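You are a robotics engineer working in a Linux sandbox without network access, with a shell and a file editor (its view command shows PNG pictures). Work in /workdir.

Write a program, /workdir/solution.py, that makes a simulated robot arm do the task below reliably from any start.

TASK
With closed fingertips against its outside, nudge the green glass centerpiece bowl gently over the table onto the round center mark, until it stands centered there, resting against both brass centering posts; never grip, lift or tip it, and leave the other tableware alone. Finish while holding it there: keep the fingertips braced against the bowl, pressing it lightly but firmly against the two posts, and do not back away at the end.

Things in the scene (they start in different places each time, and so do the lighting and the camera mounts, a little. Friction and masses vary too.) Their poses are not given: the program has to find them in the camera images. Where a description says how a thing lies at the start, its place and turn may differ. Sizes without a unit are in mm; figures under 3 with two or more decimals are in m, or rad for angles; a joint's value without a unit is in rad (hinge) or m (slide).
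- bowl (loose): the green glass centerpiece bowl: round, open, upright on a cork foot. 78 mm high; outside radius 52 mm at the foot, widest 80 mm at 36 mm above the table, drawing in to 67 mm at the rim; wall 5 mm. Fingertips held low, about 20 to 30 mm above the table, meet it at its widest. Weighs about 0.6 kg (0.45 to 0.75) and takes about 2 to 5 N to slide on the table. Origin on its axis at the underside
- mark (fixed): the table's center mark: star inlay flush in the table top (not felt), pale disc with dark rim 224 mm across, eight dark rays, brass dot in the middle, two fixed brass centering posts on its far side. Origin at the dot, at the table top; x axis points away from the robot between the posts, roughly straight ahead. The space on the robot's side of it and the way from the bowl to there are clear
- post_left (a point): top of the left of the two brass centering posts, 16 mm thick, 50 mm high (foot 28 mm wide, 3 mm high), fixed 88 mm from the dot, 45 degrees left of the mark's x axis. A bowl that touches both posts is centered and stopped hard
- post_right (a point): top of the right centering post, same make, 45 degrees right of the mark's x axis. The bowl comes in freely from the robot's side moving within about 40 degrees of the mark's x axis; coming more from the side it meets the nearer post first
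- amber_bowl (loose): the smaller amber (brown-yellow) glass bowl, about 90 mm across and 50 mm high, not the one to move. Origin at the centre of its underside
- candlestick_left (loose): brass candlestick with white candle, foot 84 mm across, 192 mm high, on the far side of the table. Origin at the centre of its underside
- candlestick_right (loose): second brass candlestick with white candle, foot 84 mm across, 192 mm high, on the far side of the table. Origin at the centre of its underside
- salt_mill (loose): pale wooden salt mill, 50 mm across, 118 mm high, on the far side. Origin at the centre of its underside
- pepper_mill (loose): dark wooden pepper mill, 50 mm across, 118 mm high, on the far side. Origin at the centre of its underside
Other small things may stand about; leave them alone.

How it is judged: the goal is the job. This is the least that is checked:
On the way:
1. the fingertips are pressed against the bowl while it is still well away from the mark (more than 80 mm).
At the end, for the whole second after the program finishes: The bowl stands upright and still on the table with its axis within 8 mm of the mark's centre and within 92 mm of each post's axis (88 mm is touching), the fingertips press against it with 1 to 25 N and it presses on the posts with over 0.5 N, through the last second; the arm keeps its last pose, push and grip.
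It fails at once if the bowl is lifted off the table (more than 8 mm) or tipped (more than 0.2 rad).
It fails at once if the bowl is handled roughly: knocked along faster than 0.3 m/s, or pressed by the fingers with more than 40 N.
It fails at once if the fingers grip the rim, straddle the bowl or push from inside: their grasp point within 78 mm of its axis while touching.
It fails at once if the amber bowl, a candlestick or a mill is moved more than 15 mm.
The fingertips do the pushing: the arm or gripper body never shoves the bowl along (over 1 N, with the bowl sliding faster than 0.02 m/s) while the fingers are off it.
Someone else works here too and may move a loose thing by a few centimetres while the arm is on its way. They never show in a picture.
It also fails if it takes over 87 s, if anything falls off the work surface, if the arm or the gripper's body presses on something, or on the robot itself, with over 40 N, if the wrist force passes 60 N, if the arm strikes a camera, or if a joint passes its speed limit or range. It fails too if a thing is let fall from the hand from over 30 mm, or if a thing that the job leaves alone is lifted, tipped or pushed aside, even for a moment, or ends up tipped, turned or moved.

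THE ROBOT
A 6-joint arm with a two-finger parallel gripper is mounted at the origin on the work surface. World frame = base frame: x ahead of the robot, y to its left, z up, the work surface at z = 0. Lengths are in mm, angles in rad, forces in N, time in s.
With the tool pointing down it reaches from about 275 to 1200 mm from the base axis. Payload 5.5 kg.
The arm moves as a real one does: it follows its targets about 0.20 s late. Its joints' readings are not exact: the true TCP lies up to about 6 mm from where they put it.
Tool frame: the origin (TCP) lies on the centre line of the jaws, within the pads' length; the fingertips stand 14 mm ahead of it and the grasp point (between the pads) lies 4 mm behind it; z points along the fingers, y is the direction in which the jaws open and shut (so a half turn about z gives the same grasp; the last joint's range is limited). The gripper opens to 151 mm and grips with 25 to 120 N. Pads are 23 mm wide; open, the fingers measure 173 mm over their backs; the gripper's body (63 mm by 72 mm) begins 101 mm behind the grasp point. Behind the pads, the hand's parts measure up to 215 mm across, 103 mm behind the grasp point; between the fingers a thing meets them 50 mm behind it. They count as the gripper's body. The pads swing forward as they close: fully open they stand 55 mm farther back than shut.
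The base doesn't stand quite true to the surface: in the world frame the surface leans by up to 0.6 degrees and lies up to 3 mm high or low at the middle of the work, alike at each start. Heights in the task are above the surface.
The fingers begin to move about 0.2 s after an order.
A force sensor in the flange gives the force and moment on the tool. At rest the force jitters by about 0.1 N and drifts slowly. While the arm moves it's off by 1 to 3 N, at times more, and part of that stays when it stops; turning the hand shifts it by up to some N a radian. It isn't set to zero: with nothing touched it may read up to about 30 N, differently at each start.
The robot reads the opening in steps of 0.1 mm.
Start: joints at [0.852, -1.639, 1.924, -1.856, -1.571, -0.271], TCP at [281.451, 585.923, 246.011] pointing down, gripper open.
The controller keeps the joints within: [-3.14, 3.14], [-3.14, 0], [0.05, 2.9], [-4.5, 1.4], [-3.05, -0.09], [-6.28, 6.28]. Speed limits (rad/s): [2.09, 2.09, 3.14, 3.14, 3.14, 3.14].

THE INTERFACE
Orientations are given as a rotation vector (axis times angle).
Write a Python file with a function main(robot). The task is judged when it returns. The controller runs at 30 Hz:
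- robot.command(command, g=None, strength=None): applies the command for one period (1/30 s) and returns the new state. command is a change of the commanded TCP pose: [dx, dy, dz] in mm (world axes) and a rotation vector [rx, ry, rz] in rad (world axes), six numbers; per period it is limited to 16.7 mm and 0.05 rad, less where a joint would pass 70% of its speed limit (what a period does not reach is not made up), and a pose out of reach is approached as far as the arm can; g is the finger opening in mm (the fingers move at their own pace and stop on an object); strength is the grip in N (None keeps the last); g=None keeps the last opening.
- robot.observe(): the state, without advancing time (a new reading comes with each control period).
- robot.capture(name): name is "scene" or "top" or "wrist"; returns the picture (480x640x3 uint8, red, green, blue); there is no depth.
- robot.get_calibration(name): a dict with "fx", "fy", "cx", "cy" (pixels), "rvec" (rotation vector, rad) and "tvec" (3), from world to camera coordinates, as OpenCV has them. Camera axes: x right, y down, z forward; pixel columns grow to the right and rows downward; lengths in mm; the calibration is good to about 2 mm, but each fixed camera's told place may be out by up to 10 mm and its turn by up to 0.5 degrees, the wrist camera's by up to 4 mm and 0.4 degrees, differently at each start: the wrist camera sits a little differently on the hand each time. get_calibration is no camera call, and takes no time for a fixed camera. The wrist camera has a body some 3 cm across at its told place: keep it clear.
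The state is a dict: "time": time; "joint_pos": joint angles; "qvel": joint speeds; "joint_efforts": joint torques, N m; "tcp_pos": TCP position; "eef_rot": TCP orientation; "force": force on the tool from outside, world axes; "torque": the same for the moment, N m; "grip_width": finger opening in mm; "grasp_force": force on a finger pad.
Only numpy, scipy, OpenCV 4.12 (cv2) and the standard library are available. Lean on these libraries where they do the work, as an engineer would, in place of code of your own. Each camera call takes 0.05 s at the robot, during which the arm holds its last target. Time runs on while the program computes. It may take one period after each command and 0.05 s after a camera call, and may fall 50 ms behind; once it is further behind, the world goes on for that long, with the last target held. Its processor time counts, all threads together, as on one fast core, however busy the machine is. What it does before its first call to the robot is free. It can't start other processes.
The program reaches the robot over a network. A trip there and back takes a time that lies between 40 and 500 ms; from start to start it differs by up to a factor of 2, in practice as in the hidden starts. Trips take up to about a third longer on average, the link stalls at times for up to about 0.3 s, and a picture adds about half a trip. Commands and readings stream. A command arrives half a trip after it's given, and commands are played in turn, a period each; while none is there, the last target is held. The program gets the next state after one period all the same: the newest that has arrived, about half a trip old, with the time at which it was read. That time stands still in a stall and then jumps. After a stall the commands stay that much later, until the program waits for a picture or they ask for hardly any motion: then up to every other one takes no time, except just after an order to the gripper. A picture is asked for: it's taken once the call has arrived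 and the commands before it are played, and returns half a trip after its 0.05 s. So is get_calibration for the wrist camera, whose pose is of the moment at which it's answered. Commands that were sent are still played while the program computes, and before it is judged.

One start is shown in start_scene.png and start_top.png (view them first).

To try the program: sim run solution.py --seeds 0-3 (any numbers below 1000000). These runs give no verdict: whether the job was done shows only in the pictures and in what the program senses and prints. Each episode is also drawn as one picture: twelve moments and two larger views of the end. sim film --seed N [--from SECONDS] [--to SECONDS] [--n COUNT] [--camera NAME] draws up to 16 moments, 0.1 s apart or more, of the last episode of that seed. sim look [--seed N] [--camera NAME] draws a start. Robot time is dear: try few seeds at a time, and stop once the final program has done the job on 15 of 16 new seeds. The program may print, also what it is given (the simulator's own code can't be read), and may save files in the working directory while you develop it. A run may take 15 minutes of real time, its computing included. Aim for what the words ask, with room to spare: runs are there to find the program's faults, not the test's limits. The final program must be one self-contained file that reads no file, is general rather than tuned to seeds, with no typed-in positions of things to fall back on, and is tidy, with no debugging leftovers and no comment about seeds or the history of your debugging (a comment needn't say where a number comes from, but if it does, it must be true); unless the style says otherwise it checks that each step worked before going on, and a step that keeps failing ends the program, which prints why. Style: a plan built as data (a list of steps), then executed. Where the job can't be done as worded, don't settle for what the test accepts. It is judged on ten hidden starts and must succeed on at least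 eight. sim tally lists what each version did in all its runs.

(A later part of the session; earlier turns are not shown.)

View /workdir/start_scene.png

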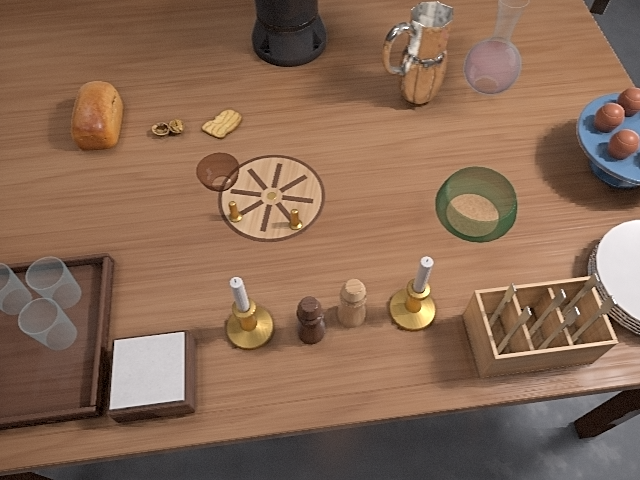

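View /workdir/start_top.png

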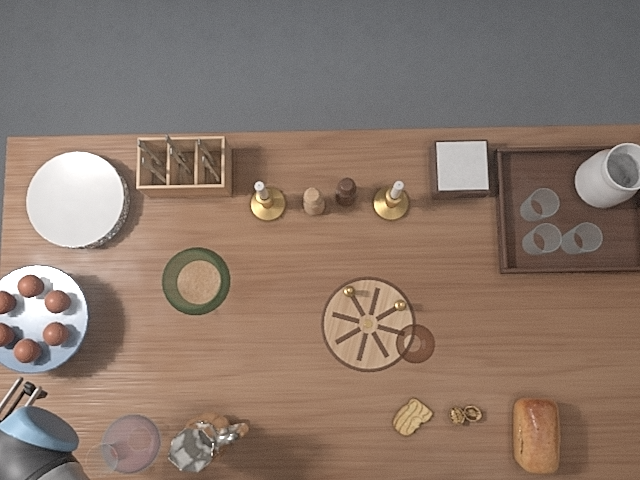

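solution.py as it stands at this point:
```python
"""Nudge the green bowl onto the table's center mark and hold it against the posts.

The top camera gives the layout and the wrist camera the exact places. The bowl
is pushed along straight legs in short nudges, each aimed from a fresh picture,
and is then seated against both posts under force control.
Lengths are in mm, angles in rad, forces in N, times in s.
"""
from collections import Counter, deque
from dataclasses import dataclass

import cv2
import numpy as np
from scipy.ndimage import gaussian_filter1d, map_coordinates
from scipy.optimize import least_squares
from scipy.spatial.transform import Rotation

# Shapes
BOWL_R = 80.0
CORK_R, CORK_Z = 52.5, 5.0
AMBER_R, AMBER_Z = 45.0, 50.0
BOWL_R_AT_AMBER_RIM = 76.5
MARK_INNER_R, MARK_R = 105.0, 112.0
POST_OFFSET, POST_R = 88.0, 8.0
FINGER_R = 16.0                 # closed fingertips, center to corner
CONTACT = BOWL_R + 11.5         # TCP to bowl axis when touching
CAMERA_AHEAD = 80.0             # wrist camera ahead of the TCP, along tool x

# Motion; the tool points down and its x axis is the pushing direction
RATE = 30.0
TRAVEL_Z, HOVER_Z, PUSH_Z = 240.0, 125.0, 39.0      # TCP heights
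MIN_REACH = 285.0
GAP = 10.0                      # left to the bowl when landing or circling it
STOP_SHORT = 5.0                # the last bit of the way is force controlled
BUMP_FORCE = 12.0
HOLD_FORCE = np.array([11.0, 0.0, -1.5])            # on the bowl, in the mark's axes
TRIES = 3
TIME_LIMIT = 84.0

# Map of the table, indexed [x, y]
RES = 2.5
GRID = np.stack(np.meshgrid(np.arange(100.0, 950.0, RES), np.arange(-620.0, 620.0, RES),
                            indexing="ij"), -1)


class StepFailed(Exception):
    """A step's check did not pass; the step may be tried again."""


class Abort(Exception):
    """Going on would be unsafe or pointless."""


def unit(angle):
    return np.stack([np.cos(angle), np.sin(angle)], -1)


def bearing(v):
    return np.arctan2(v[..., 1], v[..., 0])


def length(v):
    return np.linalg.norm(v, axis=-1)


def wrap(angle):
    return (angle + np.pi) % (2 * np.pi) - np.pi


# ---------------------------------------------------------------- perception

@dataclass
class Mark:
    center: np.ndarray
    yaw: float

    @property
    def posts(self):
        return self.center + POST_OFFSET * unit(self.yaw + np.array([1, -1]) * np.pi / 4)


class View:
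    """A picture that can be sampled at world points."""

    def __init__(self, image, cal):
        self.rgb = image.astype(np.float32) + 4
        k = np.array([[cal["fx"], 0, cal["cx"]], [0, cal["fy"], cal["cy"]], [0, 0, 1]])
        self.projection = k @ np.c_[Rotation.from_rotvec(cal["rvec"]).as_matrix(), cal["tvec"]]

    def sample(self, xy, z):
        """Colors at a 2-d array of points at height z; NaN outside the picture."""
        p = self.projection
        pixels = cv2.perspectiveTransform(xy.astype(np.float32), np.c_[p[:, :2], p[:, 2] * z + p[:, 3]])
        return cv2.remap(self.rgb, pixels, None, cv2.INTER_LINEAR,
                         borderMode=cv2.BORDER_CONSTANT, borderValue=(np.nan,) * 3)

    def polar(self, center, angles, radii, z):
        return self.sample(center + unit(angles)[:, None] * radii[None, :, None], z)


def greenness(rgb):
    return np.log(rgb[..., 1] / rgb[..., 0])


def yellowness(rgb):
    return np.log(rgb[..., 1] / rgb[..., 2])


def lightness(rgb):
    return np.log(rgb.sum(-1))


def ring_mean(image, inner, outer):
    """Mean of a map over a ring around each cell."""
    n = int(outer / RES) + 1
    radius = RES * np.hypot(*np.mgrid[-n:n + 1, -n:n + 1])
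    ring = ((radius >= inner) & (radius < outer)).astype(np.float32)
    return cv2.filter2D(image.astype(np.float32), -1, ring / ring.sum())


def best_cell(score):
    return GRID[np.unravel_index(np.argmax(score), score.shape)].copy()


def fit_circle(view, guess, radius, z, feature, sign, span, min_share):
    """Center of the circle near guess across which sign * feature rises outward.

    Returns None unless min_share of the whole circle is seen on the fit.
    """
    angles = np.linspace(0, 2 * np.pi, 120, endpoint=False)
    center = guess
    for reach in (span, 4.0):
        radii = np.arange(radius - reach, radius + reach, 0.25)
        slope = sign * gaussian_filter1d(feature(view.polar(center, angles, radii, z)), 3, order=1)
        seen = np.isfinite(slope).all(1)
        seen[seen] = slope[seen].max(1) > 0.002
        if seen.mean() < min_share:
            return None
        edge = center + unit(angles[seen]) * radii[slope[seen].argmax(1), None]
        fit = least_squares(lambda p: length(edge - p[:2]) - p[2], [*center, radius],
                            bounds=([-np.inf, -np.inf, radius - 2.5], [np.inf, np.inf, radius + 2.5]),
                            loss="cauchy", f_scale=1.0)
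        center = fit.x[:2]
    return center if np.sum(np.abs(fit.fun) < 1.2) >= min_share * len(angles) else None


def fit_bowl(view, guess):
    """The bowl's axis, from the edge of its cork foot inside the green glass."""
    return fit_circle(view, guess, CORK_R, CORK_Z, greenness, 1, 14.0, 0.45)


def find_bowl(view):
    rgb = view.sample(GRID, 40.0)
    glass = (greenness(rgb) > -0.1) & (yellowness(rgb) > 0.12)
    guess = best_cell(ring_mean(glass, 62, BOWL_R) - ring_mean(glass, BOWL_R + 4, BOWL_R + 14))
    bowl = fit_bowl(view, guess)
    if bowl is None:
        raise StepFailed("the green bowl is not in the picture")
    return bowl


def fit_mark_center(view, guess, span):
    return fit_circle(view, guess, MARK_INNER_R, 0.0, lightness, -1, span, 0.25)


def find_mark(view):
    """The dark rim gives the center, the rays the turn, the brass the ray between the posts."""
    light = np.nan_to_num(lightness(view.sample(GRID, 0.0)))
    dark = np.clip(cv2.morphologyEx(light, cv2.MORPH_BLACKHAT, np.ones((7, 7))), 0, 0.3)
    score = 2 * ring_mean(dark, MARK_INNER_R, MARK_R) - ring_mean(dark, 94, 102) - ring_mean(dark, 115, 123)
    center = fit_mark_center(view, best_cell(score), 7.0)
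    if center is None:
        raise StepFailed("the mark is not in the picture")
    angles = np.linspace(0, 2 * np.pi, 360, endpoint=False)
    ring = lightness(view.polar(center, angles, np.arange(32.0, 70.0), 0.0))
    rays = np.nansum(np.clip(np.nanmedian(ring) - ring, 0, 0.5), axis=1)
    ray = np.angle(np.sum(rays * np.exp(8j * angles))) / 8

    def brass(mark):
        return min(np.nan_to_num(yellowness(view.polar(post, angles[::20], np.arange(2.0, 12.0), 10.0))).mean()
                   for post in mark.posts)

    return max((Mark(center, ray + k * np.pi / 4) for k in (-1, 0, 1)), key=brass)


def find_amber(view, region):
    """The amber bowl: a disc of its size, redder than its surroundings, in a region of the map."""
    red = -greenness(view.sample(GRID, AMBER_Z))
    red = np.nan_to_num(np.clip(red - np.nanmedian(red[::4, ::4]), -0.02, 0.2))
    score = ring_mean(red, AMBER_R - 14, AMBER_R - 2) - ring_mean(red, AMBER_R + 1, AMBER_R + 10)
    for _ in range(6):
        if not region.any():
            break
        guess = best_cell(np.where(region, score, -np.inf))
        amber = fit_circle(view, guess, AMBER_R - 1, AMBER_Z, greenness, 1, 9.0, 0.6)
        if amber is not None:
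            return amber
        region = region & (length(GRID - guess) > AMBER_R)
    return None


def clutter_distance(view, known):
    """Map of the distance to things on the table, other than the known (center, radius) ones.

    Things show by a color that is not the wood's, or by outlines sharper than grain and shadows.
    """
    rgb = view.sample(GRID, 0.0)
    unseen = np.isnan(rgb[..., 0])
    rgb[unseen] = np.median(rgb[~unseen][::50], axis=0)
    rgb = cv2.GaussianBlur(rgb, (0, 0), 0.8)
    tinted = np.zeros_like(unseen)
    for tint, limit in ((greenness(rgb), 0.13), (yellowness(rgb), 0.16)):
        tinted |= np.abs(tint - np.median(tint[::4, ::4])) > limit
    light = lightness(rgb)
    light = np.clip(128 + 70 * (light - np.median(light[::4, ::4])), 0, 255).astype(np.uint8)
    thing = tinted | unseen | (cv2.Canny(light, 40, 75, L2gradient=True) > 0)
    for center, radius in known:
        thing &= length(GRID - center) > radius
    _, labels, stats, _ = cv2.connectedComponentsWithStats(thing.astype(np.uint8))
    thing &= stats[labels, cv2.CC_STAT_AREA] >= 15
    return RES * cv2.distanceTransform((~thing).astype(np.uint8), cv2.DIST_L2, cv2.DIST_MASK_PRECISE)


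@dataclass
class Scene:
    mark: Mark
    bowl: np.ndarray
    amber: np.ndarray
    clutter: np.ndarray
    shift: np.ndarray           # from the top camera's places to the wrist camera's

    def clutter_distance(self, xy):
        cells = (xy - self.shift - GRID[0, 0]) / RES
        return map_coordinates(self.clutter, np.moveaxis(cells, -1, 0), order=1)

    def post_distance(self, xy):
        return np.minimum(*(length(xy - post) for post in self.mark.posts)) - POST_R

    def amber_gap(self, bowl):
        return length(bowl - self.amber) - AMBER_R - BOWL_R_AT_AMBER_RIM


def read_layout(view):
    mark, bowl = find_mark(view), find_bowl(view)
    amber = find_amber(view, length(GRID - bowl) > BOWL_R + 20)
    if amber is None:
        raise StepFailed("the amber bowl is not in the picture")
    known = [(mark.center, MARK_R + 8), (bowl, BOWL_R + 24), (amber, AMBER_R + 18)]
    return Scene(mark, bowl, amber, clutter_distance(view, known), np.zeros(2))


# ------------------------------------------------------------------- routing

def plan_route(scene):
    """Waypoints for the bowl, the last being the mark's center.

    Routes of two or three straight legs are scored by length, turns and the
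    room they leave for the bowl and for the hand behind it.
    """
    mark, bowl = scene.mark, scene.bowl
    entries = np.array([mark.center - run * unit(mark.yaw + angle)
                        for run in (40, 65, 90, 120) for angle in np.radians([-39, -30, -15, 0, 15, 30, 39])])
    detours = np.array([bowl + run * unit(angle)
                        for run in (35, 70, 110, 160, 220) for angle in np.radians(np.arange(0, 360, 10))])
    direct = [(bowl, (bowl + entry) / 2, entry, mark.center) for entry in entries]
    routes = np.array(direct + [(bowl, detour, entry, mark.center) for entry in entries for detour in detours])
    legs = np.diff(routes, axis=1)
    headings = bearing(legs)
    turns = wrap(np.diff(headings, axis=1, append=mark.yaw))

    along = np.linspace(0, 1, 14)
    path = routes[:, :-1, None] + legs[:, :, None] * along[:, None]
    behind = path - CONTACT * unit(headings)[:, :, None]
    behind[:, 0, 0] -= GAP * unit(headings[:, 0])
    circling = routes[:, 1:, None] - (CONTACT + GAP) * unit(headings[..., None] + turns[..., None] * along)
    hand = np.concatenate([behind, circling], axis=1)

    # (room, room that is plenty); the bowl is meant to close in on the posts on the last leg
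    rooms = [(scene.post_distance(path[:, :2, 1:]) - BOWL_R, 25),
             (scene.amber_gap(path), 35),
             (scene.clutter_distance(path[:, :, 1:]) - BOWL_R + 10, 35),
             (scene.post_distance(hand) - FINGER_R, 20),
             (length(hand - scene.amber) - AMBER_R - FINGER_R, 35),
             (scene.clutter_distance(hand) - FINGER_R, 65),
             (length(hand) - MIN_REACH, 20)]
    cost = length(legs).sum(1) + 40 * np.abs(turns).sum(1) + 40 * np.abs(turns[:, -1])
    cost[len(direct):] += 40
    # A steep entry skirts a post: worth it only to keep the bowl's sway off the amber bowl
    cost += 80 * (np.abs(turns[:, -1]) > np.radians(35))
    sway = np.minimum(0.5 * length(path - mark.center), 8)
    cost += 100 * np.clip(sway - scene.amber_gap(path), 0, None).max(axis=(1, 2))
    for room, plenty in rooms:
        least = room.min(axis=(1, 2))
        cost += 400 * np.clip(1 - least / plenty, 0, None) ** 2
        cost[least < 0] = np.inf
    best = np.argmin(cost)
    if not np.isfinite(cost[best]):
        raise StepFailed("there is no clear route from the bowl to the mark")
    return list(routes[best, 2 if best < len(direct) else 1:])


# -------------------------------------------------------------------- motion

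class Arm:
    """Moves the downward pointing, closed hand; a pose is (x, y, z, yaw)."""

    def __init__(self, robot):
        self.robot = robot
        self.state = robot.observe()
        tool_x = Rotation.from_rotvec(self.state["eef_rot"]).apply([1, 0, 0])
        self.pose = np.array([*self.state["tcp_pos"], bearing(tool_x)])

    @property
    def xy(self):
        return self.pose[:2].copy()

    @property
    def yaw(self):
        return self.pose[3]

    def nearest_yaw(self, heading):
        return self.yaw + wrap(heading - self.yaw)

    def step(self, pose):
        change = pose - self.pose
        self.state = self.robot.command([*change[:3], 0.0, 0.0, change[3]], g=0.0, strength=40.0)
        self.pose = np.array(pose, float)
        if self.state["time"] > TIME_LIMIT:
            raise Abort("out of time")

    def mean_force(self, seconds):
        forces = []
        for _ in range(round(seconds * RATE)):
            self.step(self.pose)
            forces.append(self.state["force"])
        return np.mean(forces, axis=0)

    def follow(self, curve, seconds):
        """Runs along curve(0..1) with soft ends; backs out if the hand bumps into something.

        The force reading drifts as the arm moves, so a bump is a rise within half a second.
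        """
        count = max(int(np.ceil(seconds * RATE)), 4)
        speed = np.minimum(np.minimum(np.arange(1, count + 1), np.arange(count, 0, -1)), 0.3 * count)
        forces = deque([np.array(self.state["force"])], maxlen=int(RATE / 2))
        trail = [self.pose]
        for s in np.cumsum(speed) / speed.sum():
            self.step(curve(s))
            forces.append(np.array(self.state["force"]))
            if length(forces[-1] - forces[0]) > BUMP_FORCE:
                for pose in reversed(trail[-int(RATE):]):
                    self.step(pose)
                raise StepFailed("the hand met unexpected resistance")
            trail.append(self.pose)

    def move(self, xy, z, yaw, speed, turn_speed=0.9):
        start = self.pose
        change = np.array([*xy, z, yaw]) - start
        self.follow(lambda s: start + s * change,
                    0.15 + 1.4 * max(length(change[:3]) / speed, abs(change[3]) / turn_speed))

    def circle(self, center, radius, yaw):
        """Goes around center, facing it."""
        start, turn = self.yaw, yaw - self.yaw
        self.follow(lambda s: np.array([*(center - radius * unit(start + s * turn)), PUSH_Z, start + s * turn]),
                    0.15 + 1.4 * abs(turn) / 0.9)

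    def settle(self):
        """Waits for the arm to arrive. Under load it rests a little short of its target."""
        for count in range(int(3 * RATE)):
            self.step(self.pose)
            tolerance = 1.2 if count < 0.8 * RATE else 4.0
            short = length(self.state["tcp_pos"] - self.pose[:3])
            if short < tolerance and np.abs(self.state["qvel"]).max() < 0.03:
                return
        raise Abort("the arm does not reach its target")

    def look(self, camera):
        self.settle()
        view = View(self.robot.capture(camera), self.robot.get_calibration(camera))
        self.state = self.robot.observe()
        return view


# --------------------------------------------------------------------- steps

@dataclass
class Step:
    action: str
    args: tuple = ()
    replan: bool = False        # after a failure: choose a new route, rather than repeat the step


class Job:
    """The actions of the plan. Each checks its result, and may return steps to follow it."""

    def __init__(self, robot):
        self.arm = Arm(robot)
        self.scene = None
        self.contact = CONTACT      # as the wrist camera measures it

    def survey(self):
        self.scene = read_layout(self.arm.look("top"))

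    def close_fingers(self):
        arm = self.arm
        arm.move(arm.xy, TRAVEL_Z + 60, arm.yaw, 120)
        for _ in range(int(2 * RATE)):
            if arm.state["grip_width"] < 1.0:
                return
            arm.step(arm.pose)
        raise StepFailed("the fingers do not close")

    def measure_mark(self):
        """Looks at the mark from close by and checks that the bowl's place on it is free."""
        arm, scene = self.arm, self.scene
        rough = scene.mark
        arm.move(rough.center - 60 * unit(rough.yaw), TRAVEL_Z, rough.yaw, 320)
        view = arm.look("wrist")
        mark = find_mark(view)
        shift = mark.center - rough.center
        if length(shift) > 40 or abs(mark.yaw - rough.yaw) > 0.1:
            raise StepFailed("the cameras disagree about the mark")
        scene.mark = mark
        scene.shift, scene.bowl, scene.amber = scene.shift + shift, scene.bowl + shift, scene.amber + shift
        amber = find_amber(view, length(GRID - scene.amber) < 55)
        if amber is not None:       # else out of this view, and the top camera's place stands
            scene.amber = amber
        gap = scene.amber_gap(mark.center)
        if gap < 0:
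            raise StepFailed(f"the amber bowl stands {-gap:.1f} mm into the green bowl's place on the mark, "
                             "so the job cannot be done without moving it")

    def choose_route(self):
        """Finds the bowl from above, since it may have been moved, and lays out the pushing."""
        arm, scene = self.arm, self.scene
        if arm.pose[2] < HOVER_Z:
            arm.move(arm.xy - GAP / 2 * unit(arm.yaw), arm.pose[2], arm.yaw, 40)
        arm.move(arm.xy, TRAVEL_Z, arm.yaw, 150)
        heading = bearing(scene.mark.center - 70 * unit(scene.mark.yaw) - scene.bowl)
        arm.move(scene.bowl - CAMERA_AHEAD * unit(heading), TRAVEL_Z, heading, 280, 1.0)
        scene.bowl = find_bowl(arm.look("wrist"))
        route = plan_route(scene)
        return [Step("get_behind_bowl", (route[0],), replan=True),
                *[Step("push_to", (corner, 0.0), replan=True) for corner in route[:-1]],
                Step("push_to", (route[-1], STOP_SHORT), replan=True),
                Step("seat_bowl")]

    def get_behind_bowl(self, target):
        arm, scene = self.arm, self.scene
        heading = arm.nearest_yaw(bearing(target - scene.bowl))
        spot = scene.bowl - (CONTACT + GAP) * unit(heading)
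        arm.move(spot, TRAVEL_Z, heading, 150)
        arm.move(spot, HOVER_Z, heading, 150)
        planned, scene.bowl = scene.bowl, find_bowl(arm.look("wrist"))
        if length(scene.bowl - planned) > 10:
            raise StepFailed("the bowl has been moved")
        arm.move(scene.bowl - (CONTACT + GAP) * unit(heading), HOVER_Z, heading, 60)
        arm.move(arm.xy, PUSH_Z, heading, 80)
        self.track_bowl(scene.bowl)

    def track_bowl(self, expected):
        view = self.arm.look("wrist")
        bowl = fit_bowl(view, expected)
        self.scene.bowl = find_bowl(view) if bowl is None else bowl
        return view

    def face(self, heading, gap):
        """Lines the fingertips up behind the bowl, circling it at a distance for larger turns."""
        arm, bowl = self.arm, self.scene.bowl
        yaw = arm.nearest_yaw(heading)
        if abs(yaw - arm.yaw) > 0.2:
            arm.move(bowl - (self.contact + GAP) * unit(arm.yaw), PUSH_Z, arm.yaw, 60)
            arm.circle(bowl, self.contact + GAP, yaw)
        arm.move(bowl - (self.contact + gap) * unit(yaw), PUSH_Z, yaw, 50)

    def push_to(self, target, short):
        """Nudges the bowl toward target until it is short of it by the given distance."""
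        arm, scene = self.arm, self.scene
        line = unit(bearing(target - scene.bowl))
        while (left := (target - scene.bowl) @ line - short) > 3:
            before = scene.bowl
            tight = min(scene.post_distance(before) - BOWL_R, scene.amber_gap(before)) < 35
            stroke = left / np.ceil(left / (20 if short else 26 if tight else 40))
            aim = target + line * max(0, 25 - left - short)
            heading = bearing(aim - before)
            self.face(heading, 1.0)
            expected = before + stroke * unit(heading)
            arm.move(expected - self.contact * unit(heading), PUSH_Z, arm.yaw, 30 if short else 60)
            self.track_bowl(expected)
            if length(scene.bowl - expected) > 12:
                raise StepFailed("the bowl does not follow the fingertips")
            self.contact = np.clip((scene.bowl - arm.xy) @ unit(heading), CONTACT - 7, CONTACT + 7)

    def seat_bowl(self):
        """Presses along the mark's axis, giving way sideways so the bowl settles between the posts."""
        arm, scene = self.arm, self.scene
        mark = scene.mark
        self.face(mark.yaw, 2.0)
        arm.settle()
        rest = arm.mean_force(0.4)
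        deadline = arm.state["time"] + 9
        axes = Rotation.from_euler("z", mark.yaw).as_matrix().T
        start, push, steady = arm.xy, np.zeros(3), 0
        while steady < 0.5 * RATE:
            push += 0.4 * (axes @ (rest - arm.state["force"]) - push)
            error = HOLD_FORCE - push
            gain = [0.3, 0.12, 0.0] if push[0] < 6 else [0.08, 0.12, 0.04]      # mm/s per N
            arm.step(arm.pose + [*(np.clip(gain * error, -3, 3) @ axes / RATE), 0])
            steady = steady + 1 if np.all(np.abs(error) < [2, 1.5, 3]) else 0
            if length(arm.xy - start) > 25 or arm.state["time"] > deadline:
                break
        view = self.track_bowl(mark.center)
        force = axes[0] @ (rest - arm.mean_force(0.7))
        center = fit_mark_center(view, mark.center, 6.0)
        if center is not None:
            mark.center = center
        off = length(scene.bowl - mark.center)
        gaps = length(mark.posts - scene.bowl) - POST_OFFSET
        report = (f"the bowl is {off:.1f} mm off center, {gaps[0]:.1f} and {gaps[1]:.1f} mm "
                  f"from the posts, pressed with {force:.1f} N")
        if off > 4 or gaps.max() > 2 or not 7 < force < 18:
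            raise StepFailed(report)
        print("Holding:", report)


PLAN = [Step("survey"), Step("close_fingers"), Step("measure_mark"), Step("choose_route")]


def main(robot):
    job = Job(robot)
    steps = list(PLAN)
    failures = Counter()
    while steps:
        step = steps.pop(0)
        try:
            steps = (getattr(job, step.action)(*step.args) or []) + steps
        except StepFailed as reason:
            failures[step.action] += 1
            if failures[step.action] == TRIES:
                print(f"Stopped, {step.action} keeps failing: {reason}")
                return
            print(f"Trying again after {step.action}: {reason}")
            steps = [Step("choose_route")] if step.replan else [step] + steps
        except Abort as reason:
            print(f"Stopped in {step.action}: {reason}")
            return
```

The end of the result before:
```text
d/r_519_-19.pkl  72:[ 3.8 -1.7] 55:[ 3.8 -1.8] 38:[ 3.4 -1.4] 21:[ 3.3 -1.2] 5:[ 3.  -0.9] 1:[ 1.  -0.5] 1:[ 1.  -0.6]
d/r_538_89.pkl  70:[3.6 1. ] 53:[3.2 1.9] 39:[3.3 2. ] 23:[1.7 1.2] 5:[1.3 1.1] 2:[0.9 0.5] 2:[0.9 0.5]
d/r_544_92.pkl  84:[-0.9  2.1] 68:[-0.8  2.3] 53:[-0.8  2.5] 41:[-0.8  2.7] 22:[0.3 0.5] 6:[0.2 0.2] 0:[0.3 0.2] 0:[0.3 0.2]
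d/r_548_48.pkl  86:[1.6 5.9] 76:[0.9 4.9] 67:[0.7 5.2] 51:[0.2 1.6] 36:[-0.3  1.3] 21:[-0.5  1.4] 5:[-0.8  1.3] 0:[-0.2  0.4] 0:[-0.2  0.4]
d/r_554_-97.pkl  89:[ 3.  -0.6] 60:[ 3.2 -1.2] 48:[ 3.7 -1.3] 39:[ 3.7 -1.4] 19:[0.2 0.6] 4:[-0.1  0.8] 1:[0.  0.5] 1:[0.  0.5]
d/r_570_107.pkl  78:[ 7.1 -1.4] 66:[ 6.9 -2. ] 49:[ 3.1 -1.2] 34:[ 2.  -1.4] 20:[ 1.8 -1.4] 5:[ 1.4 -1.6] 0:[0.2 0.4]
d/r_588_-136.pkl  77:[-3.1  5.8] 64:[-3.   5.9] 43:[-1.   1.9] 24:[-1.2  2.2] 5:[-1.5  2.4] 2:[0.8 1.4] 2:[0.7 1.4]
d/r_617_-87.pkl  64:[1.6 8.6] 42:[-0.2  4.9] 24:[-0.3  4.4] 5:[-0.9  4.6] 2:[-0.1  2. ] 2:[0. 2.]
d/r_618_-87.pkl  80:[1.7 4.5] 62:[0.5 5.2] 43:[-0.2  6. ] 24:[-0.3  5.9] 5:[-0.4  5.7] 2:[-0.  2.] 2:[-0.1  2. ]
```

```bash
cd /workdir; python3 - <<'E'
s=open('solution.py').read()
def rep(a,b):
    global s
    assert s.count(a)==1,a
    s=s.replace(a,b)
rep('''    def clutter_distance(self, xy):''','''    def register(self, center):
        """Moves the standing things along with a new measurement of the mark's center."""
        change = center - self.mark.center
        self.mark.center, self.amber, self.shift = center, self.amber + change, self.shift + change

    def clutter_distance(self, xy):''')
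rep('''        scene.mark = mark
        scene.shift, scene.bowl, scene.amber = scene.shift + shift, scene.bowl + shift, scene.amber + shift
''','''        scene.register(mark.center)
        scene.mark, scene.bowl = mark, scene.bowl + shift
''')
rep('''"""Waypoints for the bowl, the last being the mark's center.''','''"""Waypoints for the bowl, as offsets from the mark's center, where they end.''')
rep("return list(routes[best, 2 if best < len(direct) else 1:])","return routes[best, 2 if best < len(direct) else 1:] - mark.center")
rep('''    def get_behind_bowl(self, target):
        arm, scene = self.arm, self.scene
        heading = arm.nearest_yaw(bearing(target - scene.bowl))''','''    def get_behind_bowl(self, waypoint):
        """Lowers the fingertips beside the bowl, checking from just above it that it has stayed put."""
        arm, scene = self.arm, self.scene
        heading = arm.nearest_yaw(bearing(scene.mark.center + waypoint - scene.bowl))''')
a=s.index("    def track_bowl");b=s.index("    def face(")
s=s[:a]+'''    def track_bowl(self, expected):
        """Measures the bowl and, once it is near, the mark: in one picture, camera errors cancel."""
        scene, view = self.scene, self.arm.look("wrist")
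        bowl = fit_bowl(view, expected)
        scene.bowl = find_bowl(view) if bowl is None else bowl
        if length(scene.bowl - scene.mark.center) < 85:
            center = fit_mark_center(view, scene.mark.center, 9.0)
            if center is not None and length(center - scene.mark.center) < 12:
                scene.register(center)

'''+s[b:]
rep('''    def push_to(self, target, short):
        """Nudges the bowl toward target until it is short of it by the given distance."""
        arm, scene = self.arm, self.scene
        line = unit(bearing(target - scene.bowl))
        while (left := (target - scene.bowl) @ line - short) > 3:
''','''    def push_to(self, waypoint, short):
        """Nudges the bowl toward a waypoint until it is short of it by the given distance."""
        arm, scene = self.arm, self.scene
        line = unit(bearing(scene.mark.center + waypoint - scene.bowl))
        while (left := (scene.mark.center + waypoint - scene.bowl) @ line - short) > 3:
''')
rep('''            aim = target + line * max(0, 25 - left - short)
''','''            # Aiming at least 25 mm ahead keeps the heading calm near the waypoint
            aim = scene.mark.center + waypoint + line * max(0, 25 - left - short)
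''')
rep('''        view = self.track_bowl(mark.center)
''','''        self.track_bowl(mark.center)
''')
rep('''        center = fit_mark_center(view, mark.center, 6.0)
        if center is not None:
            mark.center = center
''','')
rep("gain = [0.3, 0.12, 0.0] if push[0] < 6 else [0.08, 0.12, 0.04]      # mm/s per N","gain = [0.22, 0.12, 0.0] if push[0] < 6 else [0.08, 0.12, 0.04]     # mm/s per N")
rep("STOP_SHORT = 5.0 ","STOP_SHORT = 4.0 ")
rep('arm.state["time"] + 9','arm.state["time"] + 10')
rep("if off > 4 or gaps.max() > 2 or not 7 < force < 18:","if off > 4 or gaps.max() > 2 or not 7 < force < 16:")
open('solution.py','w').write(s)
E
sed -n '/^# ----.* routing/,$p' solution.py; sim run solution.py --seeds 11,31; sim tally | tail -2
```

```text
# ------------------------------------------------------------------- routing

def plan_route(scene):
    """Waypoints for the bowl, as offsets from the mark's center, where they end.

    Routes of two or three straight legs are scored by length, turns and the
    room they leave for the bowl and for the hand behind it.
    """
    mark, bowl = scene.mark, scene.bowl
    entries = np.array([mark.center - run * unit(mark.yaw + angle)
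                        for run in (40, 65, 90, 120) for angle in np.radians([-39, -30, -15, 0, 15, 30, 39])])
    detours = np.array([bowl + run * unit(angle)
                        for run in (35, 70, 110, 160, 220) for angle in np.radians(np.arange(0, 360, 10))])
    direct = [(bowl, (bowl + entry) / 2, entry, mark.center) for entry in entries]
    routes = np.array(direct + [(bowl, detour, entry, mark.center) for entry in entries for detour in detours])
    legs = np.diff(routes, axis=1)
    headings = bearing(legs)
    turns = wrap(np.diff(headings, axis=1, append=mark.yaw))

    along = np.linspace(0, 1, 14)
    path = routes[:, :-1, None] + legs[:, :, None] * along[:, None]
    behind = path - CONTACT * unit(headings)[:, :, None]
    behind[:, 0, 0] -= GAP * unit(headings[:, 0])
    circling = routes[:, 1:, None] - (CONTACT + GAP) * unit(headings[..., None] + turns[..., None] * along)
    hand = np.concatenate([behind, circling], axis=1)

    # (room, room that is plenty); the bowl is meant to close in on the posts on the last leg
    rooms = [(scene.post_distance(path[:, :2, 1:]) - BOWL_R, 25),
             (scene.amber_gap(path), 35),
             (scene.clutter_distance(path[:, :, 1:]) - BOWL_R + 10, 35),
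             (scene.post_distance(hand) - FINGER_R, 20),
             (length(hand - scene.amber) - AMBER_R - FINGER_R, 35),
             (scene.clutter_distance(hand) - FINGER_R, 65),
             (length(hand) - MIN_REACH, 20)]
    cost = length(legs).sum(1) + 40 * np.abs(turns).sum(1) + 40 * np.abs(turns[:, -1])
    cost[len(direct):] += 40
    # A steep entry skirts a post: worth it only to keep the bowl's sway off the amber bowl
    cost += 80 * (np.abs(turns[:, -1]) > np.radians(35))
    sway = np.minimum(0.5 * length(path - mark.center), 8)
    cost += 100 * np.clip(sway - scene.amber_gap(path), 0, None).max(axis=(1, 2))
    for room, plenty in rooms:
        least = room.min(axis=(1, 2))
        cost += 400 * np.clip(1 - least / plenty, 0, None) ** 2
        cost[least < 0] = np.inf
    best = np.argmin(cost)
    if not np.isfinite(cost[best]):
        raise StepFailed("there is no clear route from the bowl to the mark")
    return routes[best, 2 if best < len(direct) else 1:] - mark.center


# -------------------------------------------------------------------- motion

class Arm:
    """Moves the downward pointing, closed hand; a pose is (x, y, z, yaw)."""

    def __init__(self, robot):
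        self.robot = robot
        self.state = robot.observe()
        tool_x = Rotation.from_rotvec(self.state["eef_rot"]).apply([1, 0, 0])
        self.pose = np.array([*self.state["tcp_pos"], bearing(tool_x)])

    @property
    def xy(self):
        return self.pose[:2].copy()

    @property
    def yaw(self):
        return self.pose[3]

    def nearest_yaw(self, heading):
        return self.yaw + wrap(heading - self.yaw)

    def step(self, pose):
        change = pose - self.pose
        self.state = self.robot.command([*change[:3], 0.0, 0.0, change[3]], g=0.0, strength=40.0)
        self.pose = np.array(pose, float)
        if self.state["time"] > TIME_LIMIT:
            raise Abort("out of time")

    def mean_force(self, seconds):
        forces = []
        for _ in range(round(seconds * RATE)):
            self.step(self.pose)
            forces.append(self.state["force"])
        return np.mean(forces, axis=0)

    def follow(self, curve, seconds):
        """Runs along curve(0..1) with soft ends; backs out if the hand bumps into something.

        The force reading drifts as the arm moves, so a bump is a rise within half a second.
        """
        count = max(int(np.ceil(seconds * RATE)), 4)
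        speed = np.minimum(np.minimum(np.arange(1, count + 1), np.arange(count, 0, -1)), 0.3 * count)
        forces = deque([np.array(self.state["force"])], maxlen=int(RATE / 2))
        trail = [self.pose]
        for s in np.cumsum(speed) / speed.sum():
            self.step(curve(s))
            forces.append(np.array(self.state["force"]))
            if length(forces[-1] - forces[0]) > BUMP_FORCE:
                for pose in reversed(trail[-int(RATE):]):
                    self.step(pose)
                raise StepFailed("the hand met unexpected resistance")
            trail.append(self.pose)

    def move(self, xy, z, yaw, speed, turn_speed=0.9):
        start = self.pose
        change = np.array([*xy, z, yaw]) - start
        self.follow(lambda s: start + s * change,
                    0.15 + 1.4 * max(length(change[:3]) / speed, abs(change[3]) / turn_speed))

    def circle(self, center, radius, yaw):
        """Goes around center, facing it."""
        start, turn = self.yaw, yaw - self.yaw
        self.follow(lambda s: np.array([*(center - radius * unit(start + s * turn)), PUSH_Z, start + s * turn]),
                    0.15 + 1.4 * abs(turn) / 0.9)

    def settle(self):
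        """Waits for the arm to arrive. Under load it rests a little short of its target."""
        for count in range(int(3 * RATE)):
            self.step(self.pose)
            tolerance = 1.2 if count < 0.8 * RATE else 4.0
            short = length(self.state["tcp_pos"] - self.pose[:3])
            if short < tolerance and np.abs(self.state["qvel"]).max() < 0.03:
                return
        raise Abort("the arm does not reach its target")

    def look(self, camera):
        self.settle()
        view = View(self.robot.capture(camera), self.robot.get_calibration(camera))
        self.state = self.robot.observe()
        return view


# --------------------------------------------------------------------- steps

@dataclass
class Step:
    action: str
    args: tuple = ()
    replan: bool = False        # after a failure: choose a new route, rather than repeat the step


class Job:
    """The actions of the plan. Each checks its result, and may return steps to follow it."""

    def __init__(self, robot):
        self.arm = Arm(robot)
        self.scene = None
        self.contact = CONTACT      # as the wrist camera measures it

    def survey(self):
        self.scene = read_layout(self.arm.look("top"))

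    def close_fingers(self):
        arm = self.arm
        arm.move(arm.xy, TRAVEL_Z + 60, arm.yaw, 120)
        for _ in range(int(2 * RATE)):
            if arm.state["grip_width"] < 1.0:
                return
            arm.step(arm.pose)
        raise StepFailed("the fingers do not close")

    def measure_mark(self):
        """Looks at the mark from close by and checks that the bowl's place on it is free."""
        arm, scene = self.arm, self.scene
        rough = scene.mark
        arm.move(rough.center - 60 * unit(rough.yaw), TRAVEL_Z, rough.yaw, 320)
        view = arm.look("wrist")
        mark = find_mark(view)
        shift = mark.center - rough.center
        if length(shift) > 40 or abs(mark.yaw - rough.yaw) > 0.1:
            raise StepFailed("the cameras disagree about the mark")
        scene.register(mark.center)
        scene.mark, scene.bowl = mark, scene.bowl + shift
        amber = find_amber(view, length(GRID - scene.amber) < 55)
        if amber is not None:       # else out of this view, and the top camera's place stands
            scene.amber = amber
        gap = scene.amber_gap(mark.center)
        if gap < 0:
            raise StepFailed(f"the amber bowl stands {-gap:.1f} mm into the green bowl's place on the mark, "
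                             "so the job cannot be done without moving it")

    def choose_route(self):
        """Finds the bowl from above, since it may have been moved, and lays out the pushing."""
        arm, scene = self.arm, self.scene
        if arm.pose[2] < HOVER_Z:
            arm.move(arm.xy - GAP / 2 * unit(arm.yaw), arm.pose[2], arm.yaw, 40)
        arm.move(arm.xy, TRAVEL_Z, arm.yaw, 150)
        heading = bearing(scene.mark.center - 70 * unit(scene.mark.yaw) - scene.bowl)
        arm.move(scene.bowl - CAMERA_AHEAD * unit(heading), TRAVEL_Z, heading, 280, 1.0)
        scene.bowl = find_bowl(arm.look("wrist"))
        route = plan_route(scene)
        return [Step("get_behind_bowl", (route[0],), replan=True),
                *[Step("push_to", (corner, 0.0), replan=True) for corner in route[:-1]],
                Step("push_to", (route[-1], STOP_SHORT), replan=True),
                Step("seat_bowl")]

    def get_behind_bowl(self, waypoint):
        """Lowers the fingertips beside the bowl, checking from just above it that it has stayed put."""
        arm, scene = self.arm, self.scene
        heading = arm.nearest_yaw(bearing(scene.mark.center + waypoint - scene.bowl))
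        spot = scene.bowl - (CONTACT + GAP) * unit(heading)
        arm.move(spot, TRAVEL_Z, heading, 150)
        arm.move(spot, HOVER_Z, heading, 150)
        planned, scene.bowl = scene.bowl, find_bowl(arm.look("wrist"))
        if length(scene.bowl - planned) > 10:
            raise StepFailed("the bowl has been moved")
        arm.move(scene.bowl - (CONTACT + GAP) * unit(heading), HOVER_Z, heading, 60)
        arm.move(arm.xy, PUSH_Z, heading, 80)
        self.track_bowl(scene.bowl)

    def track_bowl(self, expected):
        """Measures the bowl and, once it is near, the mark: in one picture, camera errors cancel."""
        scene, view = self.scene, self.arm.look("wrist")
        bowl = fit_bowl(view, expected)
        scene.bowl = find_bowl(view) if bowl is None else bowl
        if length(scene.bowl - scene.mark.center) < 85:
            center = fit_mark_center(view, scene.mark.center, 9.0)
            if center is not None and length(center - scene.mark.center) < 12:
                scene.register(center)

    def face(self, heading, gap):
        """Lines the fingertips up behind the bowl, circling it at a distance for larger turns."""
        arm, bowl = self.arm, self.scene.bowl
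        yaw = arm.nearest_yaw(heading)
        if abs(yaw - arm.yaw) > 0.2:
            arm.move(bowl - (self.contact + GAP) * unit(arm.yaw), PUSH_Z, arm.yaw, 60)
            arm.circle(bowl, self.contact + GAP, yaw)
        arm.move(bowl - (self.contact + gap) * unit(yaw), PUSH_Z, yaw, 50)

    def push_to(self, waypoint, short):
        """Nudges the bowl toward a waypoint until it is short of it by the given distance."""
        arm, scene = self.arm, self.scene
        line = unit(bearing(scene.mark.center + waypoint - scene.bowl))
        while (left := (scene.mark.center + waypoint - scene.bowl) @ line - short) > 3:
            before = scene.bowl
            tight = min(scene.post_distance(before) - BOWL_R, scene.amber_gap(before)) < 35
            stroke = left / np.ceil(left / (20 if short else 26 if tight else 40))
            # Aiming at least 25 mm ahead keeps the heading calm near the waypoint
            aim = scene.mark.center + waypoint + line * max(0, 25 - left - short)
            heading = bearing(aim - before)
            self.face(heading, 1.0)
            expected = before + stroke * unit(heading)
            arm.move(expected - self.contact * unit(heading), PUSH_Z, arm.yaw, 30 if short else 60)
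            self.track_bowl(expected)
            if length(scene.bowl - expected) > 12:
                raise StepFailed("the bowl does not follow the fingertips")
            self.contact = np.clip((scene.bowl - arm.xy) @ unit(heading), CONTACT - 7, CONTACT + 7)

    def seat_bowl(self):
        """Presses along the mark's axis, giving way sideways so the bowl settles between the posts."""
        arm, scene = self.arm, self.scene
        mark = scene.mark
        self.face(mark.yaw, 2.0)
        arm.settle()
        rest = arm.mean_force(0.4)
        deadline = arm.state["time"] + 10
        axes = Rotation.from_euler("z", mark.yaw).as_matrix().T
        start, push, steady = arm.xy, np.zeros(3), 0
        while steady < 0.5 * RATE:
            push += 0.4 * (axes @ (rest - arm.state["force"]) - push)
            error = HOLD_FORCE - push
            gain = [0.22, 0.12, 0.0] if push[0] < 6 else [0.08, 0.12, 0.04]     # mm/s per N
            arm.step(arm.pose + [*(np.clip(gain * error, -3, 3) @ axes / RATE), 0])
            steady = steady + 1 if np.all(np.abs(error) < [2, 1.5, 3]) else 0
            if length(arm.xy - start) > 25 or arm.state["time"] > deadline:
                break
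        self.track_bowl(mark.center)
        force = axes[0] @ (rest - arm.mean_force(0.7))
        off = length(scene.bowl - mark.center)
        gaps = length(mark.posts - scene.bowl) - POST_OFFSET
        report = (f"the bowl is {off:.1f} mm off center, {gaps[0]:.1f} and {gaps[1]:.1f} mm "
                  f"from the posts, pressed with {force:.1f} N")
        if off > 4 or gaps.max() > 2 or not 7 < force < 16:
            raise StepFailed(report)
        print("Holding:", report)


PLAN = [Step("survey"), Step("close_fingers"), Step("measure_mark"), Step("choose_route")]


def main(robot):
    job = Job(robot)
    steps = list(PLAN)
    failures = Counter()
    while steps:
        step = steps.pop(0)
        try:
            steps = (getattr(job, step.action)(*step.args) or []) + steps
        except StepFailed as reason:
            failures[step.action] += 1
            if failures[step.action] == TRIES:
                print(f"Stopped, {step.action} keeps failing: {reason}")
                return
            print(f"Trying again after {step.action}: {reason}")
            steps = [Step("choose_route")] if step.replan else [step] + steps
        except Abort as reason:
            print(f"Stopped in {step.action}: {reason}")
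            return
seed 11: ran (48.68 s, 0.76 s of it while the program computed)
  peaks (forces smoothed over 0.04 s; joint_speed as a share of its limit): {'wrist_N': 12.22, 'joint_speed': 0.44}
  printed:
    Holding: the bowl is 1.8 mm off center, -1.7 and -0.6 mm from the posts, pressed with 9.7 N
seed 31: ran (60.65 s, 0.53 s of it while the program computed)
  peaks (forces smoothed over 0.04 s; joint_speed as a share of its limit): {'wrist_N': 12.5, 'joint_speed': 0.42}; upsets: ['bowl was moved 18 mm at 7.6 s']
  printed:
    Holding: the bowl is 1.0 mm off center, -0.1 and 1.0 mm from the posts, pressed with 9.8 N
seed 11 drawn, picture: /workdir/pics/film_27_11.png
seed 31 drawn, picture: /workdir/pics/film_27_31.png
2 run
version 7, dev.py: 4 runs, on seeds 4,7,15,39; peak wrist force 20 N, highest fall 0 mm, largest shift of a thing to be left alone 0 mm
version 8, solution.py as it stands: 2 runs, on seeds 11,31; peak wrist force 12 N, highest fall 0 mm, largest shift of a thing to be left alone 1 mm
```

```bash
cd /workdir; sed -i 's/^VERB=0/VERB=1/' wrap.txt; cat solution.py wrap.txt > dev.py; sim run dev.py --seeds 11 | tail -16; sim tally | tail -2
```

```text
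       t 23.2 err [0.1 0. ] rel [-101.8  112.9] c 86.6 amber 104.8
       t 25.0 err [-0.2 -0.1] rel [-92.5  76.5] c 86.6 amber 67.3
    push_to 25.0 (array([-92.3,  76.6]), 0.0) bowl [525.5 -12.7]
       t 28.5 err [-0.7 -2.4] rel [-78.4  61.8] c 86.7 amber 50.7
       t 30.4 err [1.4 1.4] rel [-63.7  47. ] c 87.6 amber 35.0
       t 32.2 err [1.2 1.5] rel [-45.8  36.6] c 87.8 amber 25.1
       t 34.1 err [0.7 2.1] rel [-30.6  27. ] c 87.9 amber 17.9
       t 36.2 err [-0.4 -0.2] rel [-17.2  14.5] c 87.1 amber 9.4
       t 38.1 err [0.1 0.2] rel [-2.6  2.6] c 87.0 amber 4.2
    push_to 38.1 (array([0., 0.]), 4.0) bowl [615.  -80.8]
       t 46.5 err [ 2.3 -3.2] rel [1.6 0.7] c 86.9 amber 4.5
    Holding: the bowl is 1.7 mm off center, -1.6 and -0.6 mm from the posts, pressed with 9.7 N
    seat_bowl 47.2 () bowl [619.8 -86.6]
    tag 618_-87
seed 11 drawn, picture: /workdir/pics/film_28_11.png
1 run
version 8, solution.py as it stands: 2 runs, on seeds 11,31; peak wrist force 12 N, highest fall 0 mm, largest shift of a thing to be left alone 1 mm
version 9, dev.py: 1 runs, on seeds 11; peak wrist force 12 N, highest fall 0 mm, largest shift of a thing to be left alone 0 mm
```

```bash
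cd /workdir; sim run solution.py --seeds 100-107; sim tally | tail -2
```

```text
seed 100: ran (38.78 s, 0.79 s of it while the program computed)
  peaks (forces smoothed over 0.04 s; joint_speed as a share of its limit): {'wrist_N': 14.08, 'joint_speed': 0.37}
  printed:
    Holding: the bowl is 1.6 mm off center, 0.7 and 1.4 mm from the posts, pressed with 9.3 N
seed 101: ran (48.83 s, 0.76 s of it while the program computed)
  peaks (forces smoothed over 0.04 s; joint_speed as a share of its limit): {'wrist_N': 10.79, 'joint_speed': 0.38}
  printed:
    Holding: the bowl is 0.7 mm off center, -0.2 and 0.7 mm from the posts, pressed with 10.0 N
seed 102: ran (52.04 s, 1.04 s of it while the program computed)
  peaks (forces smoothed over 0.04 s; joint_speed as a share of its limit): {'wrist_N': 12.62, 'joint_speed': 0.39}; upsets: ['bowl was moved 26 mm at 6.9 s']
  printed:
    Holding: the bowl is 1.6 mm off center, -1.4 and -0.9 mm from the posts, pressed with 9.7 N
seed 103: ran (49.78 s, 0.74 s of it while the program computed)
  peaks (forces smoothed over 0.04 s; joint_speed as a share of its limit): {'wrist_N': 12.53, 'joint_speed': 0.43}; upsets: ['bowl was moved 18 mm at 3.4 s']
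  printed:
    Holding: the bowl is 0.5 mm off center, -0.4 and 0.3 mm from the posts, pressed with 9.8 N
seed 104: ran (66.04 s, 0.98 s of it while the program computed)
  peaks (forces smoothed over 0.04 s; joint_speed as a share of its limit): {'wrist_N': 13.28, 'joint_speed': 0.35}
  printed:
    Holding: the bowl is 1.4 mm off center, 1.2 and 0.5 mm from the posts, pressed with 9.0 N
seed 105: ran (56.53 s, 1.12 s of it while the program computed)
  peaks (forces smoothed over 0.04 s; joint_speed as a share of its limit): {'wrist_N': 12.88, 'joint_speed': 0.4}; upsets: ['bowl was moved 29 mm at 11.0 s']
  printed:
    Trying again after get_behind_bowl: the bowl has been moved
    Holding: the bowl is 1.7 mm off center, -1.6 and -0.7 mm from the posts, pressed with 9.7 N
seed 106: ran (36.82 s, 1.1 s of it while the program computed)
  peaks (forces smoothed over 0.04 s; joint_speed as a share of its limit): {'wrist_N': 10.43, 'joint_speed': 0.38}
  printed:
    Holding: the bowl is 0.4 mm off center, -0.3 and 0.2 mm from the posts, pressed with 9.9 N
seed 107: ran (37.18 s, 0.68 s of it while the program computed)
  peaks (forces smoothed over 0.04 s; joint_speed as a share of its limit): {'wrist_N': 12.78, 'joint_speed': 0.41}
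  printed:
    Holding: the bowl is 1.4 mm off center, 1.0 and 0.9 mm from the posts, pressed with 9.4 N
seed 100 drawn, picture: /workdir/pics/film_36_100.png
seed 101 drawn, picture: /workdir/pics/film_36_101.png
seed 102 drawn, picture: /workdir/pics/film_36_102.png
seed 103 drawn, picture: /workdir/pics/film_36_103.png
seed 104 drawn, picture: /workdir/pics/film_36_104.png
seed 105 drawn, picture: /workdir/pics/film_36_105.png
seed 106 drawn, picture: /workdir/pics/film_36_106.png
seed 107 drawn, picture: /workdir/pics/film_36_107.png
8 run
version 8, solution.py as it stands: 10 runs, on seeds 11,31,100-107; peak wrist force 14 N, highest fall 0 mm, largest shift of a thing to be left alone 1 mm
version 9, dev.py: 1 runs, on seeds 11; peak wrist force 12 N, highest fall 0 mm, largest shift of a thing to be left alone 0 mm
```

```bash
cd /workdir; sim run solution.py --seeds 108-115; sim tally | tail -2; python3 - <<'E'
import cv2,numpy as np,glob
o=[]
for s in range(100,116):
    im=cv2.imread(sorted(glob.glob(f'pics/film_*_{s}.png'))[-1])[675:]
    c=np.hstack([im[:300,110:510],im[100:400,700:1100]]);c=cv2.resize(c,None,fx=.6,fy=.6,interpolation=cv2.INTER_AREA);cv2.putText(c,str(s),(3,172),0,.6,(255,255,255),2);o.append(c)
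cv2.imwrite('a.png',np.vstack([np.hstack(o[i:i+4]) for i in range(0,16,4)]))
E
```

View /workdir/a.png

View /workdir/pics/film_36_104.png

```text
seed 108: ran (43.28 s, 0.68 s of it while the program computed)
  peaks (forces smoothed over 0.04 s; joint_speed as a share of its limit): {'wrist_N': 12.68, 'joint_speed': 0.38}; upsets: ['bowl was moved 27 mm at 6.8 s']
  printed:
    Holding: the bowl is 1.3 mm off center, -1.2 and -0.5 mm from the posts, pressed with 9.6 N
seed 109: ran (37.56 s, 0.79 s of it while the program computed)
  peaks (forces smoothed over 0.04 s; joint_speed as a share of its limit): {'wrist_N': 12.87, 'joint_speed': 0.42}
  printed:
    Holding: the bowl is 1.0 mm off center, -1.0 and -0.2 mm from the posts, pressed with 9.4 N
seed 110: ran (64.55 s, 0.92 s of it while the program computed)
  peaks (forces smoothed over 0.04 s; joint_speed as a share of its limit): {'wrist_N': 15.64, 'joint_speed': 0.4}
  printed:
    Holding: the bowl is 2.0 mm off center, 1.7 and 0.9 mm from the posts, pressed with 9.4 N
seed 111: ran (53.93 s, 0.81 s of it while the program computed)
  peaks (forces smoothed over 0.04 s; joint_speed as a share of its limit): {'wrist_N': 13.35, 'joint_speed': 0.46}
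  printed:
    Holding: the bowl is 1.4 mm off center, 0.4 and 1.4 mm from the posts, pressed with 9.4 N
seed 112: ran (7.48 s, 0.54 s of it while the program computed)
  peaks (forces smoothed over 0.04 s; joint_speed as a share of its limit): {'wrist_N': 0.87, 'joint_speed': 0.31}
  printed:
    Trying again after measure_mark: the amber bowl stands 21.9 mm into the green bowl's place on the mark, so the job cannot be done without moving it
    Trying again after measure_mark: the amber bowl stands 22.0 mm into the green bowl's place on the mark, so the job cannot be done without moving it
    Stopped, measure_mark keeps failing: the amber bowl stands 22.0 mm into the green bowl's place on the mark, so the job cannot be done without moving it
seed 113: ran (40.18 s, 0.49 s of it while the program computed)
  peaks (forces smoothed over 0.04 s; joint_speed as a share of its limit): {'wrist_N': 12.35, 'joint_speed': 0.37}
  printed:
    Holding: the bowl is 1.8 mm off center, -1.5 and -0.9 mm from the posts, pressed with 9.6 N
seed 114: ran (50.46 s, 0.53 s of it while the program computed)
  peaks (forces smoothed over 0.04 s; joint_speed as a share of its limit): {'wrist_N': 13.43, 'joint_speed': 0.35}
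  printed:
    Holding: the bowl is 0.9 mm off center, -0.6 and -0.7 mm from the posts, pressed with 9.4 N
seed 115: ran (44.21 s, 0.62 s of it while the program computed)
  peaks (forces smoothed over 0.04 s; joint_speed as a share of its limit): {'wrist_N': 12.74, 'joint_speed': 0.39}
  printed:
    Holding: the bowl is 0.9 mm off center, -0.6 and -0.8 mm from the posts, pressed with 9.6 N
seed 108 drawn, picture: /workdir/pics/film_44_108.png
seed 109 drawn, picture: /workdir/pics/film_44_109.png
seed 110 drawn, picture: /workdir/pics/film_44_110.png
seed 111 drawn, picture: /workdir/pics/film_44_111.png
seed 112 drawn, picture: /workdir/pics/film_44_112.png
seed 113 drawn, picture: /workdir/pics/film_44_113.png
seed 114 drawn, picture: /workdir/pics/film_44_114.png
seed 115 drawn, picture: /workdir/pics/film_44_115.png
8 run
version 8, solution.py as it stands: 18 runs, on seeds 11,31,100-115; peak wrist force 16 N, highest fall 0 mm, largest shift of a thing to be left alone 1 mm
version 9, dev.py: 1 runs, on seeds 11; peak wrist force 12 N, highest fall 0 mm, largest shift of a thing to be left alone 0 mm
```

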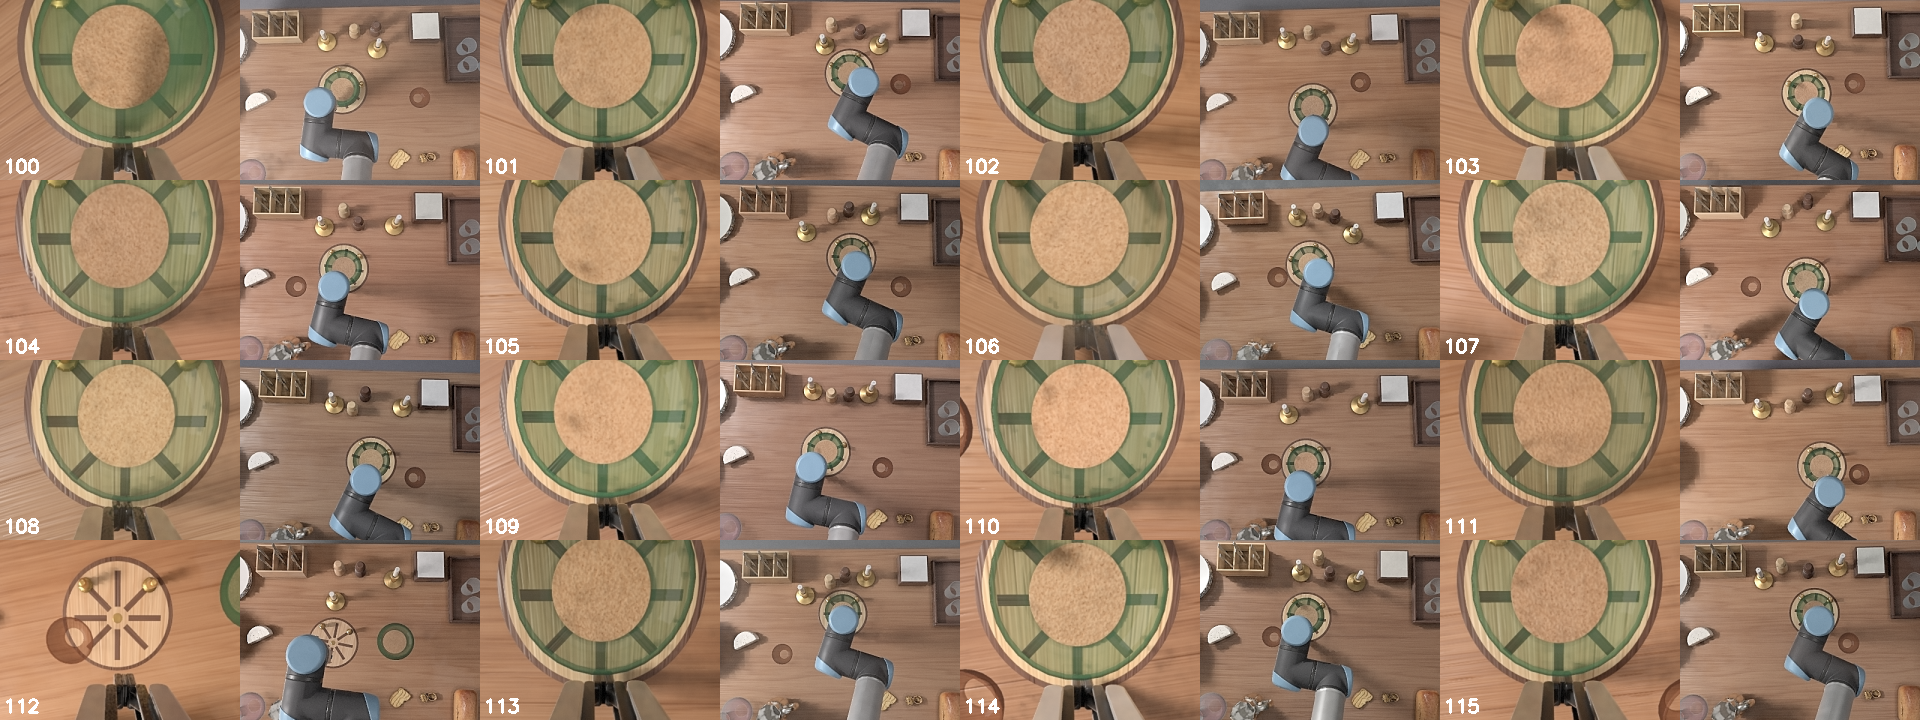

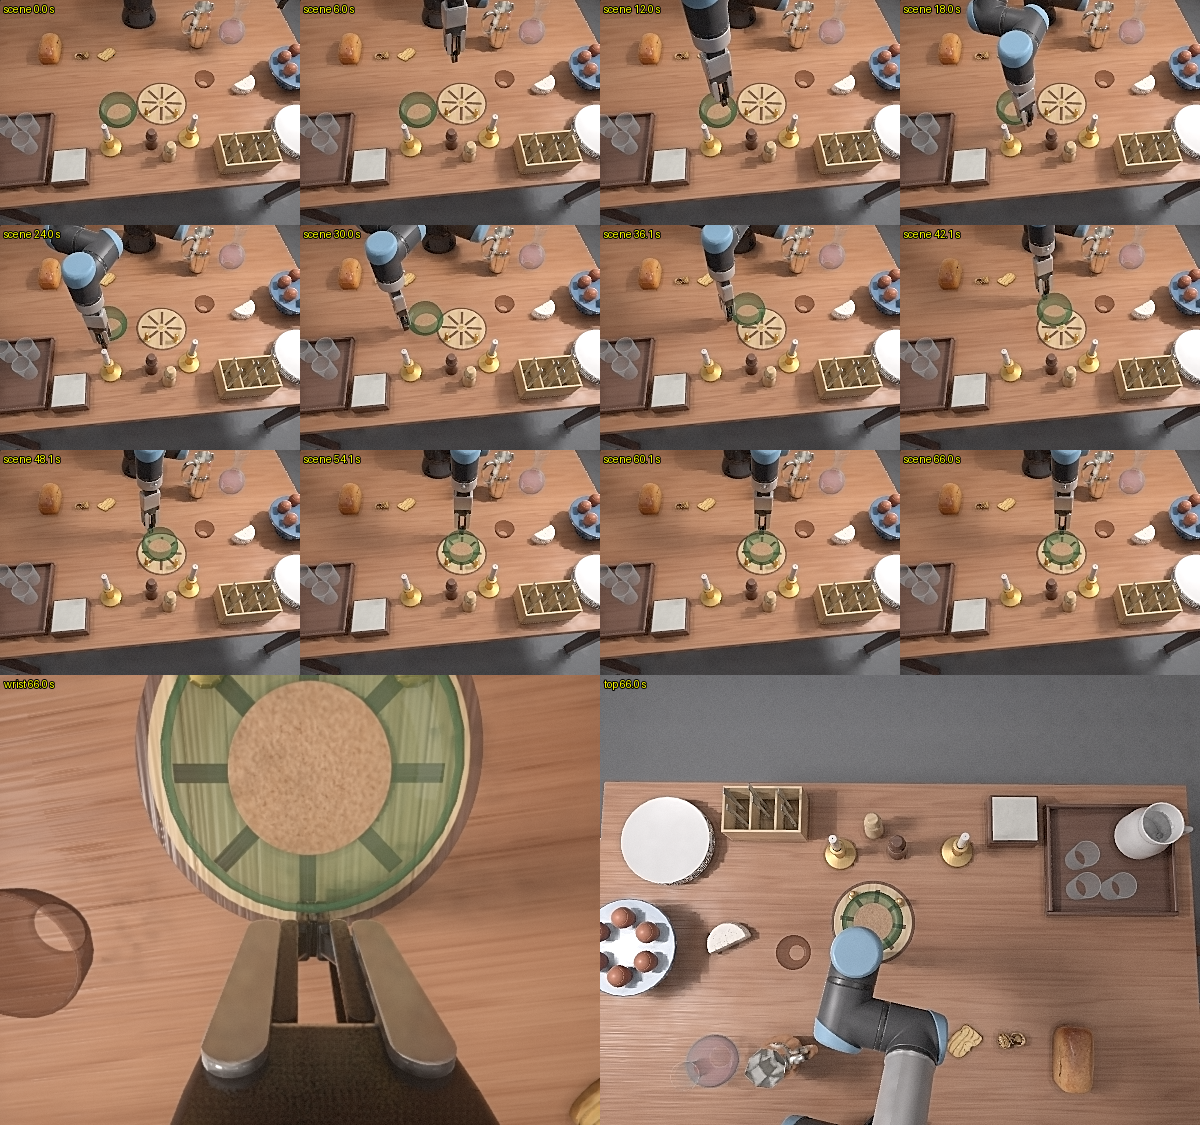

